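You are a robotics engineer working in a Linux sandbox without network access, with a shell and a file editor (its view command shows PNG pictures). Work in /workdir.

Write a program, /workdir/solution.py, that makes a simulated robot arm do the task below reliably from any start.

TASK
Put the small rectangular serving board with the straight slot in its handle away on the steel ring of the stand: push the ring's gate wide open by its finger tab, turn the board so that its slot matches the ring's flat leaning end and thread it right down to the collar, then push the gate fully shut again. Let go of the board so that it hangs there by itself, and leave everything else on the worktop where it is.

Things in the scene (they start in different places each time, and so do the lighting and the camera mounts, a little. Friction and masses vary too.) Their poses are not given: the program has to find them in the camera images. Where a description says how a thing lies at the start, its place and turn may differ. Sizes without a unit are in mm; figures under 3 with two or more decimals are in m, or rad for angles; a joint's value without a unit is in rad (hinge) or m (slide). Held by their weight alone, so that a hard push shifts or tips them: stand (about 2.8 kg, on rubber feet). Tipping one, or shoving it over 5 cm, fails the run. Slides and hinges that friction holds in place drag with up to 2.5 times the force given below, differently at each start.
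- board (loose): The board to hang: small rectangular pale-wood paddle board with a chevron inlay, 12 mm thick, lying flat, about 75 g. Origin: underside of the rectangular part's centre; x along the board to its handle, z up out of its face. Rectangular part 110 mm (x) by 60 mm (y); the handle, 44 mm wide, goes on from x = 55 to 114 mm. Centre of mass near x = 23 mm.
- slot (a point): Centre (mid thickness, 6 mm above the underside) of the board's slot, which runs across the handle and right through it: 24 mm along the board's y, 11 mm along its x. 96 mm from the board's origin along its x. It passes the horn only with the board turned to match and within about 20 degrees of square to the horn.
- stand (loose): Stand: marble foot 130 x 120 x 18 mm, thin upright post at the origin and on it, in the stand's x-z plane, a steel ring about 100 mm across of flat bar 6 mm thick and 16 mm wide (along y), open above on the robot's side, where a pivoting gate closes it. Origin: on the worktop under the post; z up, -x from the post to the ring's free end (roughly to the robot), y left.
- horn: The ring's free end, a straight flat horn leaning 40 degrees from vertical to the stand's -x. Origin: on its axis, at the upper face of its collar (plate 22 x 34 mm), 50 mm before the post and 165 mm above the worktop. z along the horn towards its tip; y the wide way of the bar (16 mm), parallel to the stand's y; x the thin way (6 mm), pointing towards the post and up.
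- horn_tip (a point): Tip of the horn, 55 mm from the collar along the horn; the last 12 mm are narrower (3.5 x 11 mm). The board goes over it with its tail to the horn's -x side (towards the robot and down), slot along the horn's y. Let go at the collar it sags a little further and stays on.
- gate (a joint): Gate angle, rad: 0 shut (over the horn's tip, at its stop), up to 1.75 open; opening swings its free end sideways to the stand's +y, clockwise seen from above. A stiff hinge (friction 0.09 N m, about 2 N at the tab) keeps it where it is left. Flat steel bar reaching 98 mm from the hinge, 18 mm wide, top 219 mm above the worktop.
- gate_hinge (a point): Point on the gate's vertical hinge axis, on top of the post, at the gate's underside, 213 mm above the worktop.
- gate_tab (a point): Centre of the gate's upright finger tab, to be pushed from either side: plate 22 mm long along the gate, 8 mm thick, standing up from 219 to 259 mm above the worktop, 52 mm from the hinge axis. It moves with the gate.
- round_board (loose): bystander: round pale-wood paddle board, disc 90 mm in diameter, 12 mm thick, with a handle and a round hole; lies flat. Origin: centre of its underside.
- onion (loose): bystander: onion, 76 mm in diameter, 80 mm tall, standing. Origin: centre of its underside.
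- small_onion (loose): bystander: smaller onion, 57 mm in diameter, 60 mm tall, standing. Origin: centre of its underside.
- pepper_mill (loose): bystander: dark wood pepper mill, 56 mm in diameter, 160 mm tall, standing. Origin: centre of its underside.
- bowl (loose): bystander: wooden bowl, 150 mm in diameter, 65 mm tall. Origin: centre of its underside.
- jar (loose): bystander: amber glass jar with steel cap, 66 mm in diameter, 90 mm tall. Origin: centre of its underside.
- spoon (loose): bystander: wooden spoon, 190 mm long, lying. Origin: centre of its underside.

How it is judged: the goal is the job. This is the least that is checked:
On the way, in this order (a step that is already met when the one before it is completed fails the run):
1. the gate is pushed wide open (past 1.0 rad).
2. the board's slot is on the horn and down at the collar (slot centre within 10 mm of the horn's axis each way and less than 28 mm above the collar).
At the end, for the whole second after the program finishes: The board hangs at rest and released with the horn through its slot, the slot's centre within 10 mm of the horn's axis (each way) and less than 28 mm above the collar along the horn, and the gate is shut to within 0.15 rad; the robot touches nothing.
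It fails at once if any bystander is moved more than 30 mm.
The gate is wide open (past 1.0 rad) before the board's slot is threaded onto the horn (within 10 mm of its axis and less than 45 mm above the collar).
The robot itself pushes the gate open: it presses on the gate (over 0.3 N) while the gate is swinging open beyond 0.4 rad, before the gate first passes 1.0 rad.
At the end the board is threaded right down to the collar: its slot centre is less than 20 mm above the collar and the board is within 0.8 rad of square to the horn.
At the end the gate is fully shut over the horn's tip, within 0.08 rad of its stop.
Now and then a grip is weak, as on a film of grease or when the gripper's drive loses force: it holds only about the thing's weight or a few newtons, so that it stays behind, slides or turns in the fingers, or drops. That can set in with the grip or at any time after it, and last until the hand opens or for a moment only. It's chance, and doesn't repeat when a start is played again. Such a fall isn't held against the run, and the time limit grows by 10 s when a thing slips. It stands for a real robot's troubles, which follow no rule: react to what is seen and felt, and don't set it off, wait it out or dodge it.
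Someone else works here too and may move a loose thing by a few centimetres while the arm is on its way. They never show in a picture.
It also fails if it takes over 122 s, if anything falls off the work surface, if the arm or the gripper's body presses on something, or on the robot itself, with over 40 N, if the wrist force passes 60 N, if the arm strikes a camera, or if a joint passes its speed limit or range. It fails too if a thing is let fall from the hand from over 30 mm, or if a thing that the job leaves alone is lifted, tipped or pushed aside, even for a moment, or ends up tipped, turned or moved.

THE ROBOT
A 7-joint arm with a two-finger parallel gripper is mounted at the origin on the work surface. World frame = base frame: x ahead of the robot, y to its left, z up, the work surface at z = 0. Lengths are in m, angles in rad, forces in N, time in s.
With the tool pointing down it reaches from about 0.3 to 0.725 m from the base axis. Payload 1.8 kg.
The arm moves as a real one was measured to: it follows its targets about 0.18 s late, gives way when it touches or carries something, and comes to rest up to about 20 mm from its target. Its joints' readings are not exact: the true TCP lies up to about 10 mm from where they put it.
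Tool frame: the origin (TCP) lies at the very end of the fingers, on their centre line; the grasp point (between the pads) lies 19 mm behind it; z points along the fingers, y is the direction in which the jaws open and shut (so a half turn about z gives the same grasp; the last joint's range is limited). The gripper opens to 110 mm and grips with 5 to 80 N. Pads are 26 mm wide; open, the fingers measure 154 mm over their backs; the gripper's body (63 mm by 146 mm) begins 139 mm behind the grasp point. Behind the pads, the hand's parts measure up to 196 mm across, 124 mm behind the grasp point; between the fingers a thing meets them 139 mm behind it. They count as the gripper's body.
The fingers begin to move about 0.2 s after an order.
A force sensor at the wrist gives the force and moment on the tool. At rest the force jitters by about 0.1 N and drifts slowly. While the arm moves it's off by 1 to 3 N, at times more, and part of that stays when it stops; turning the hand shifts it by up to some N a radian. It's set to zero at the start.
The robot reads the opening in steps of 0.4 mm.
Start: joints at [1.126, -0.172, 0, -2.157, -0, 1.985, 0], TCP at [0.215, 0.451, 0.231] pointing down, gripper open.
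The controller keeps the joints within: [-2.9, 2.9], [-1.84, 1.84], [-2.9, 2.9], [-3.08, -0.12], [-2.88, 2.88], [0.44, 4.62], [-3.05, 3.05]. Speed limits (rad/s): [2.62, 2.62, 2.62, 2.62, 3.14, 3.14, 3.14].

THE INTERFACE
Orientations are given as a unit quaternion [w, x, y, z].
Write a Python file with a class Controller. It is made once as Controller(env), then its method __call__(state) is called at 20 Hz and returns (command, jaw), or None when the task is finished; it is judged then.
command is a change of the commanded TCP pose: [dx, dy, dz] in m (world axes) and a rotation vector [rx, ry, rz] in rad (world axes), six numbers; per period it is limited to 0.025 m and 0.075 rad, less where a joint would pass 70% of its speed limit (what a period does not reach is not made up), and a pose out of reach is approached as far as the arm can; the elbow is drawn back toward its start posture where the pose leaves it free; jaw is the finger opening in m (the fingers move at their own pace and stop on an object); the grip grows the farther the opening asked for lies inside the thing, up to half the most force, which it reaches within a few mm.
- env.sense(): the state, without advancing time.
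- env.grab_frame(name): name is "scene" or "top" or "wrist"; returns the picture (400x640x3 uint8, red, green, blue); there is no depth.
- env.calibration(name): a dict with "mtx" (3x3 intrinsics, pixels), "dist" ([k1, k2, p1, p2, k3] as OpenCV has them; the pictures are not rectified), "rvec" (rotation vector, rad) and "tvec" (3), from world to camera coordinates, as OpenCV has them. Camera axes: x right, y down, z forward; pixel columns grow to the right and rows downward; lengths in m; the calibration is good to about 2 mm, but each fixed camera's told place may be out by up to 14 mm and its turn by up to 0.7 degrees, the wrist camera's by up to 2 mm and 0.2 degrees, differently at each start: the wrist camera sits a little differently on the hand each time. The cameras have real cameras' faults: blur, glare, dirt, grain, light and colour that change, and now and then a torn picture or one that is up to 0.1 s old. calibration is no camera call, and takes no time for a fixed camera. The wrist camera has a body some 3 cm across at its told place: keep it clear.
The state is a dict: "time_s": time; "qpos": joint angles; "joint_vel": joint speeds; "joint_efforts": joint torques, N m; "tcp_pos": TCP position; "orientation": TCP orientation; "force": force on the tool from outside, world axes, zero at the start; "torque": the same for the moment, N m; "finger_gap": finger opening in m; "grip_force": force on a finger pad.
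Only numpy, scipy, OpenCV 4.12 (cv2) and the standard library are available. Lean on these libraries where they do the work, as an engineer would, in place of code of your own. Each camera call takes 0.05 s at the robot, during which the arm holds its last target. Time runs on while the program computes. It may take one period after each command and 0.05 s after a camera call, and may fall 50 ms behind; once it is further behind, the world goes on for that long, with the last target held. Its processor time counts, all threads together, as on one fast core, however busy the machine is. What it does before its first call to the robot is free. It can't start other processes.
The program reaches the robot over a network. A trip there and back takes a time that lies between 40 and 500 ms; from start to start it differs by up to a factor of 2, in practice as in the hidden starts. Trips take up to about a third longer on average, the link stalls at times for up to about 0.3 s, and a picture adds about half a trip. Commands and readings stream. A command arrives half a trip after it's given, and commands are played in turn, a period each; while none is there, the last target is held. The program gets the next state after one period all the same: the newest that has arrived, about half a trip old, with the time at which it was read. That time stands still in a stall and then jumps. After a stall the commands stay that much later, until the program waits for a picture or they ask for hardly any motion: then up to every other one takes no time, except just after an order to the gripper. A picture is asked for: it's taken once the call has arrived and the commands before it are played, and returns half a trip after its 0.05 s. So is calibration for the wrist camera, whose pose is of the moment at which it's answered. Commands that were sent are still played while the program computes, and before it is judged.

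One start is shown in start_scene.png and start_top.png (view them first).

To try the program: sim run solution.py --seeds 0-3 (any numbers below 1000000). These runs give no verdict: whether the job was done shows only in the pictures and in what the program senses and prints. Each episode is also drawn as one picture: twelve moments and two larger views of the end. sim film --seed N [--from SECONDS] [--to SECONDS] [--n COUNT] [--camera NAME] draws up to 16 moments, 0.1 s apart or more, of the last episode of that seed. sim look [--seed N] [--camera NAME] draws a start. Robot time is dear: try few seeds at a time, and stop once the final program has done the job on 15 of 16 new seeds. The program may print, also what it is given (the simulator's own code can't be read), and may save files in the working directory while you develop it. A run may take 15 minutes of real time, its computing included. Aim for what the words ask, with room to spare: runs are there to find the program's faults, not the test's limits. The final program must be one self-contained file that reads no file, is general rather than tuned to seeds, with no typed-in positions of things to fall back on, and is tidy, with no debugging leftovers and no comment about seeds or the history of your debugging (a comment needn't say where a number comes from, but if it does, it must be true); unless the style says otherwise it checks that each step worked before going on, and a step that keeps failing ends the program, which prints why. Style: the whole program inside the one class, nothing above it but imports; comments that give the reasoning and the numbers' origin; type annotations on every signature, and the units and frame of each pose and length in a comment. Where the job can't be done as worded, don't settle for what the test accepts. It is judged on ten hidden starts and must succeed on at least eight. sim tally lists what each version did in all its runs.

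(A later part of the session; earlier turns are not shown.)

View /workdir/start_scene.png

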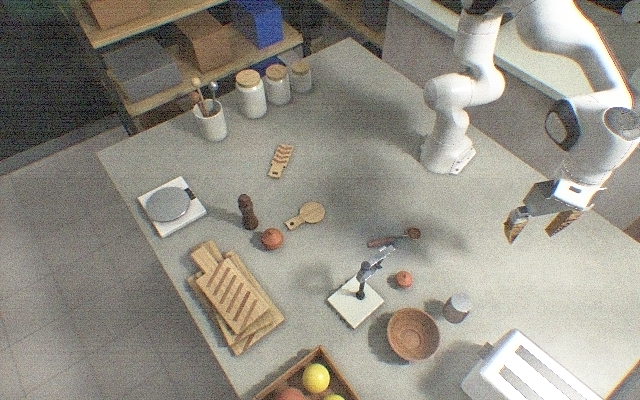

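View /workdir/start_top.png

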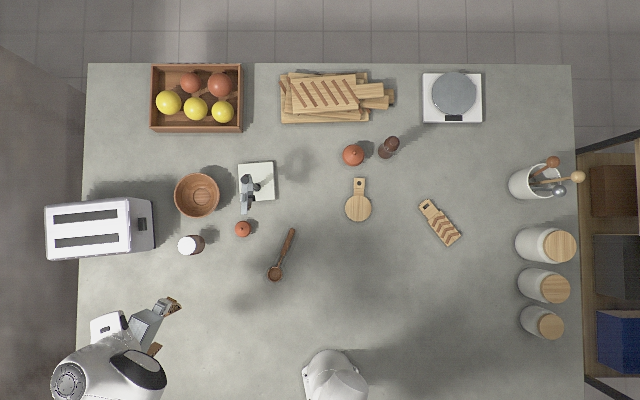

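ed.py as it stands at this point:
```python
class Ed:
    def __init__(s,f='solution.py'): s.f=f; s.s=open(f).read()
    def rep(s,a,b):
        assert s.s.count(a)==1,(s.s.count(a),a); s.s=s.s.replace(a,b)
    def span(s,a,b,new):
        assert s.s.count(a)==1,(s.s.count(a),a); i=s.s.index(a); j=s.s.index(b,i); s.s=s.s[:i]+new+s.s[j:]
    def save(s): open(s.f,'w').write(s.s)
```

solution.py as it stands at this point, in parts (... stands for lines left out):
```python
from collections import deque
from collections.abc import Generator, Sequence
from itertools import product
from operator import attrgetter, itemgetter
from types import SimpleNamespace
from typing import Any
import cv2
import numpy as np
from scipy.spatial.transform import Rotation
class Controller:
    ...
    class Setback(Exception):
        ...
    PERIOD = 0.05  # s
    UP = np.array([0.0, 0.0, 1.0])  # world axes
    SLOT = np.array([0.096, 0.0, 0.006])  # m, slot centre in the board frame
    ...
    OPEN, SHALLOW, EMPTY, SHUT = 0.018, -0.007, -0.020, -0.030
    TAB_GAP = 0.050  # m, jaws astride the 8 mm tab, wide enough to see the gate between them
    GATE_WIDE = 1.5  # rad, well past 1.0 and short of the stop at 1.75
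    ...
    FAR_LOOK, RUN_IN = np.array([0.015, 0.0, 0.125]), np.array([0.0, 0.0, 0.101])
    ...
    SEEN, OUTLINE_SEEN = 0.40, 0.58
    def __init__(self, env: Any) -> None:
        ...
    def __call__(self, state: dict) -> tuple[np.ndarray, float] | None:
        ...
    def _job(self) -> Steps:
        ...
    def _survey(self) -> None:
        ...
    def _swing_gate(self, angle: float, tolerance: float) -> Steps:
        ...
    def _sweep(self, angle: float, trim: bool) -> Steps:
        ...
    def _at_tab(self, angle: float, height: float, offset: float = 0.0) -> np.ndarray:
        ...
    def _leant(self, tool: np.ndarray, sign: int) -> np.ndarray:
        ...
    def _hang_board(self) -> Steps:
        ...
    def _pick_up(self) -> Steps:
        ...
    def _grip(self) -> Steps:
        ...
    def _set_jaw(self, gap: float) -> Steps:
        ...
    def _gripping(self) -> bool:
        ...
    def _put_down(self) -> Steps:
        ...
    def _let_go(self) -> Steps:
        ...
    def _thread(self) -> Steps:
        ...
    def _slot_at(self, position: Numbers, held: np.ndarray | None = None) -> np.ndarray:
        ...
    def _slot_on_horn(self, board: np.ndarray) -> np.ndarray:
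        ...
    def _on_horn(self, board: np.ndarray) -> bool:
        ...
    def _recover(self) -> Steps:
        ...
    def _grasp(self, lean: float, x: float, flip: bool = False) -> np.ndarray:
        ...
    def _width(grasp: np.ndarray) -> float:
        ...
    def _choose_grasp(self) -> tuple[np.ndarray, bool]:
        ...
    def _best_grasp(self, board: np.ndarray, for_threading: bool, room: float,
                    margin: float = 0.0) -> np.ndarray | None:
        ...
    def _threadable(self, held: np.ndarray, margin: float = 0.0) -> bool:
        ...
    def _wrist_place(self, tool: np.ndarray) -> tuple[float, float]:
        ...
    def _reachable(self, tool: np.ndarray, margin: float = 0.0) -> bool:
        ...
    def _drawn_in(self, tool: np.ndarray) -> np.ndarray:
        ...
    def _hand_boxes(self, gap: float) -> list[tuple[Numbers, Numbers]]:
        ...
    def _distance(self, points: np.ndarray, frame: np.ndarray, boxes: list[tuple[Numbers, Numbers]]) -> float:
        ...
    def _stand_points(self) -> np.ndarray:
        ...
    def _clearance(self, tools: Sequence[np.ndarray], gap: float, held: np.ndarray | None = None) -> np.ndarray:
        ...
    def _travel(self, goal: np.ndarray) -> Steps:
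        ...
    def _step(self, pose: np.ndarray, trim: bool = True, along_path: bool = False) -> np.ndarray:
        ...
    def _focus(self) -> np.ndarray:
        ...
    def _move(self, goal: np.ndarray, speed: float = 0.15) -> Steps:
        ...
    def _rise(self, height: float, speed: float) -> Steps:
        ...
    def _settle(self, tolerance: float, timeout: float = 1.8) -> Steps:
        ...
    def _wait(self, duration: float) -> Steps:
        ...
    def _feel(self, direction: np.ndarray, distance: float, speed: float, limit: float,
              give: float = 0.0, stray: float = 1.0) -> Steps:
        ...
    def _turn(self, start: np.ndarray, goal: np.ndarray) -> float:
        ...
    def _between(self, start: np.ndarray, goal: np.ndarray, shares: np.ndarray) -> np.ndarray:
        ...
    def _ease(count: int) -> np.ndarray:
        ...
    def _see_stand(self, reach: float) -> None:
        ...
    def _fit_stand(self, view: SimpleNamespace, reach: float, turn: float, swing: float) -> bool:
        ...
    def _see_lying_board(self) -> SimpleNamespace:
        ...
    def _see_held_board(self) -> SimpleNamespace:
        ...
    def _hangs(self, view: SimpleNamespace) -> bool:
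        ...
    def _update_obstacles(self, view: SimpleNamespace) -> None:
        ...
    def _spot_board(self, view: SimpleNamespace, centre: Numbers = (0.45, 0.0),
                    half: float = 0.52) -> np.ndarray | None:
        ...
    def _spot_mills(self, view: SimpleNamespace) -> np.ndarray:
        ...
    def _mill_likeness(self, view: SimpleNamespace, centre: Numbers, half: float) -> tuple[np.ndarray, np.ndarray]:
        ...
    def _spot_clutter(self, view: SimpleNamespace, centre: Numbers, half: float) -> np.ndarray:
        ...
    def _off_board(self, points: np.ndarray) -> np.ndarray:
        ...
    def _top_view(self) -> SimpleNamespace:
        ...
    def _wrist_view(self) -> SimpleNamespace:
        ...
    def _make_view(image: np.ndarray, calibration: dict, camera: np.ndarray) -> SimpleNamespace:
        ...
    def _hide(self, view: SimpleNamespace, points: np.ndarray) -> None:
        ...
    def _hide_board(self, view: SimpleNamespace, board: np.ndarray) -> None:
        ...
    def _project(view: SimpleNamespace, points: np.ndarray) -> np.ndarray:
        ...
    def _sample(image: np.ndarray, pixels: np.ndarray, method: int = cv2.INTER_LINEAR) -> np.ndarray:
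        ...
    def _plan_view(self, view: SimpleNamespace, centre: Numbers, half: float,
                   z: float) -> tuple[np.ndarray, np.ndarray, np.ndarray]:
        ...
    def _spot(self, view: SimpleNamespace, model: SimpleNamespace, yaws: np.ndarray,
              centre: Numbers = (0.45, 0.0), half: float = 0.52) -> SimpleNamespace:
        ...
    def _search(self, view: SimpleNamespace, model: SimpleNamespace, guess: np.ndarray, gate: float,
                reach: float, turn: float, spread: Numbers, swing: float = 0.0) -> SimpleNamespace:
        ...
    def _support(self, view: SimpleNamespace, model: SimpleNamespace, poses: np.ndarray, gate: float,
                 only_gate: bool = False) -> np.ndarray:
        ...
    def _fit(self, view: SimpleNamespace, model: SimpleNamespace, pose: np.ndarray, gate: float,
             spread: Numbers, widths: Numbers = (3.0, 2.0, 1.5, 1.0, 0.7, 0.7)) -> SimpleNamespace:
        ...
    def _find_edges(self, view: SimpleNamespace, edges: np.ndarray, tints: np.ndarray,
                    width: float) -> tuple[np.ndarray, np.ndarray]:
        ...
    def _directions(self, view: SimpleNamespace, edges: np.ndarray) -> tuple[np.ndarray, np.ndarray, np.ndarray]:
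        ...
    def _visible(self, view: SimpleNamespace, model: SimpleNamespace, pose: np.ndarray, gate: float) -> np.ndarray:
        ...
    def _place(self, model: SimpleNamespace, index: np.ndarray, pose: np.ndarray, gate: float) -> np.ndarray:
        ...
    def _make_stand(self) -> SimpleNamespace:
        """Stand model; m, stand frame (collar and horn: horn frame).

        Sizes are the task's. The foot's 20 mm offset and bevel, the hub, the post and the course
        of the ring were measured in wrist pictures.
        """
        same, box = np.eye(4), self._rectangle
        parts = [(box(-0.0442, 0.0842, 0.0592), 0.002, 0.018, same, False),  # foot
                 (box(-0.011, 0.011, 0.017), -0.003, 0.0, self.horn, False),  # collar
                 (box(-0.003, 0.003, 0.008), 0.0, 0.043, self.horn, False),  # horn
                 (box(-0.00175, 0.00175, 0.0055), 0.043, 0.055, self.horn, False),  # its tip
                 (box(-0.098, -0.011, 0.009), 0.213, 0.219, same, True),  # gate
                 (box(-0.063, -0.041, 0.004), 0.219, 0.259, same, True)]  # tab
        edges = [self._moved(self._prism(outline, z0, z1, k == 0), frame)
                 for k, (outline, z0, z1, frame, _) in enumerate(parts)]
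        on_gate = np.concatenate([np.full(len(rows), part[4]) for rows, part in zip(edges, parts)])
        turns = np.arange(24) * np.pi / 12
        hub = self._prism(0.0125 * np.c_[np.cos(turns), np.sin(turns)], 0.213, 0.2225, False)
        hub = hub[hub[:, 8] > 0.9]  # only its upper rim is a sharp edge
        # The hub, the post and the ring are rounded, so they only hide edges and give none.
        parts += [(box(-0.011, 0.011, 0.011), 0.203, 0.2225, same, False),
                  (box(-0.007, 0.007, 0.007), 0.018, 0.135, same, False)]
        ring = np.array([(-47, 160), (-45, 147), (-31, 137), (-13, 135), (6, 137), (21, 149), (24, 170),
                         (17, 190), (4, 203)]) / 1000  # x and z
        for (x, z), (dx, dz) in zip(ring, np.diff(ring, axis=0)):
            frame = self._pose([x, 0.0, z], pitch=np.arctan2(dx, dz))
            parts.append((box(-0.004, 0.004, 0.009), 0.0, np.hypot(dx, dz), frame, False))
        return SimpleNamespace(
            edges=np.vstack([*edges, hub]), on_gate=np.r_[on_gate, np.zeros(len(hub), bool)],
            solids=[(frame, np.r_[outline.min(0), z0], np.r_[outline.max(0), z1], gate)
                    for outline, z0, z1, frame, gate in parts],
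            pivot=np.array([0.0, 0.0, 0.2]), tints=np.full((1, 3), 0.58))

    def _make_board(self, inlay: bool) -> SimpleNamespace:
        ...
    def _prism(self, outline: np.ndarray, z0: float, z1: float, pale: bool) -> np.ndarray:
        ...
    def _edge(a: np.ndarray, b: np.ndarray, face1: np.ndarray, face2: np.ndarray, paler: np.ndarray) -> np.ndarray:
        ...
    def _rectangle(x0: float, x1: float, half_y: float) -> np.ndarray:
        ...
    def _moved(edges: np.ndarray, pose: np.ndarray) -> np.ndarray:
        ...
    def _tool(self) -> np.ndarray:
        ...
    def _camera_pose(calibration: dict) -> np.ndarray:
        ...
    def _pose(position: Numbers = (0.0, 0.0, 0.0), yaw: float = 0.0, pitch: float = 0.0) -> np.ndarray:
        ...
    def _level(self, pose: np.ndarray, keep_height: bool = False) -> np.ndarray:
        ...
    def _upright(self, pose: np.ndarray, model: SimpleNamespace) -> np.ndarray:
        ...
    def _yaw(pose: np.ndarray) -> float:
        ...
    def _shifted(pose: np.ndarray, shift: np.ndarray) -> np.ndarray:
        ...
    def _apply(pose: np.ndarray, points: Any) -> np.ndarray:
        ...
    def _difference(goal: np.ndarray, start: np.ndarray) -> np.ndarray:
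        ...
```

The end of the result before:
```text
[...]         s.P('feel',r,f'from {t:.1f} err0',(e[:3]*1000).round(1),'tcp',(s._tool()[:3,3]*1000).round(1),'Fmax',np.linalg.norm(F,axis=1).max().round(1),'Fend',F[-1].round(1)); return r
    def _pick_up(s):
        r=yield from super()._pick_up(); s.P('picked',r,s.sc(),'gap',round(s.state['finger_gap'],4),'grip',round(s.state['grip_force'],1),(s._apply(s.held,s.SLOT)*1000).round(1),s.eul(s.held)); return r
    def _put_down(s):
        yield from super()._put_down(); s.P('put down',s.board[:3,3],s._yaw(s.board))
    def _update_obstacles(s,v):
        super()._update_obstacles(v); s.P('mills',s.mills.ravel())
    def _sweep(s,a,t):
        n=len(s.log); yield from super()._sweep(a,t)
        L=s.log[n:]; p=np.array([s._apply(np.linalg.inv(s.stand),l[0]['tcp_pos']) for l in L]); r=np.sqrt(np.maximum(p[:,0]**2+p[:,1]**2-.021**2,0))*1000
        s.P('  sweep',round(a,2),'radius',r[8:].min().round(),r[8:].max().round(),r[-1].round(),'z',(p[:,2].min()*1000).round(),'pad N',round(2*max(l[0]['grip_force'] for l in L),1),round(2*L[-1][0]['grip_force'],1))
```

```bash
cd /workdir && python3 - <<'EOF'
from ed import Ed
e=Ed()
e.rep("# The hub, the post and the ring are rounded, so they only hide edges and give none.","# The hub's body, the post and the ring are known too roughly to give edges, and only hide them.")
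e.save()
EOF
md5sum solution.py; time sim run solution.py --seeds 200-203
```

```text
01c1954172a33d26eb53f406716d203e  solution.py
seed 200: ran (69.72 s, 2.41 s of it while the program computed)
  peaks (forces smoothed over 0.04 s; joint_speed as a share of its limit): {'wrist_N': 6.7, 'joint_speed': 0.56}
  printed:
    Done: the board hangs at the collar and the gate is shut.
seed 201: ran (62.94 s, 2.36 s of it while the program computed)
  peaks (forces smoothed over 0.04 s; joint_speed as a share of its limit): {'wrist_N': 6.84, 'joint_speed': 0.42}
  printed:
    Done: the board hangs at the collar and the gate is shut.
seed 202: ran (69.08 s, 2.85 s of it while the program computed)
  peaks (forces smoothed over 0.04 s; joint_speed as a share of its limit): {'wrist_N': 6.87, 'joint_speed': 0.39}
  printed:
    Done: the board hangs at the collar and the gate is shut.
seed 203: ran (73.34 s, 2.74 s of it while the program computed)
  peaks (forces smoothed over 0.04 s; joint_speed as a share of its limit): {'wrist_N': 5.58, 'joint_speed': 0.45}; upsets: ['board was moved 23 mm at 24.1 s']
  printed:
    Done: the board hangs at the collar and the gate is shut.
seed 200 drawn, picture: /workdir/pics/film_37_200.png
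seed 201 drawn, picture: /workdir/pics/film_37_201.png
seed 202 drawn, picture: /workdir/pics/film_37_202.png
seed 203 drawn, picture: /workdir/pics/film_37_203.png
4 run

real	1m6.743s
user	0m0.032s
sys	0m0.000s
```

View /workdir/pics/film_37_200.png

View /workdir/pics/film_37_201.png

View /workdir/pics/film_37_202.png

View /workdir/pics/film_37_203.png

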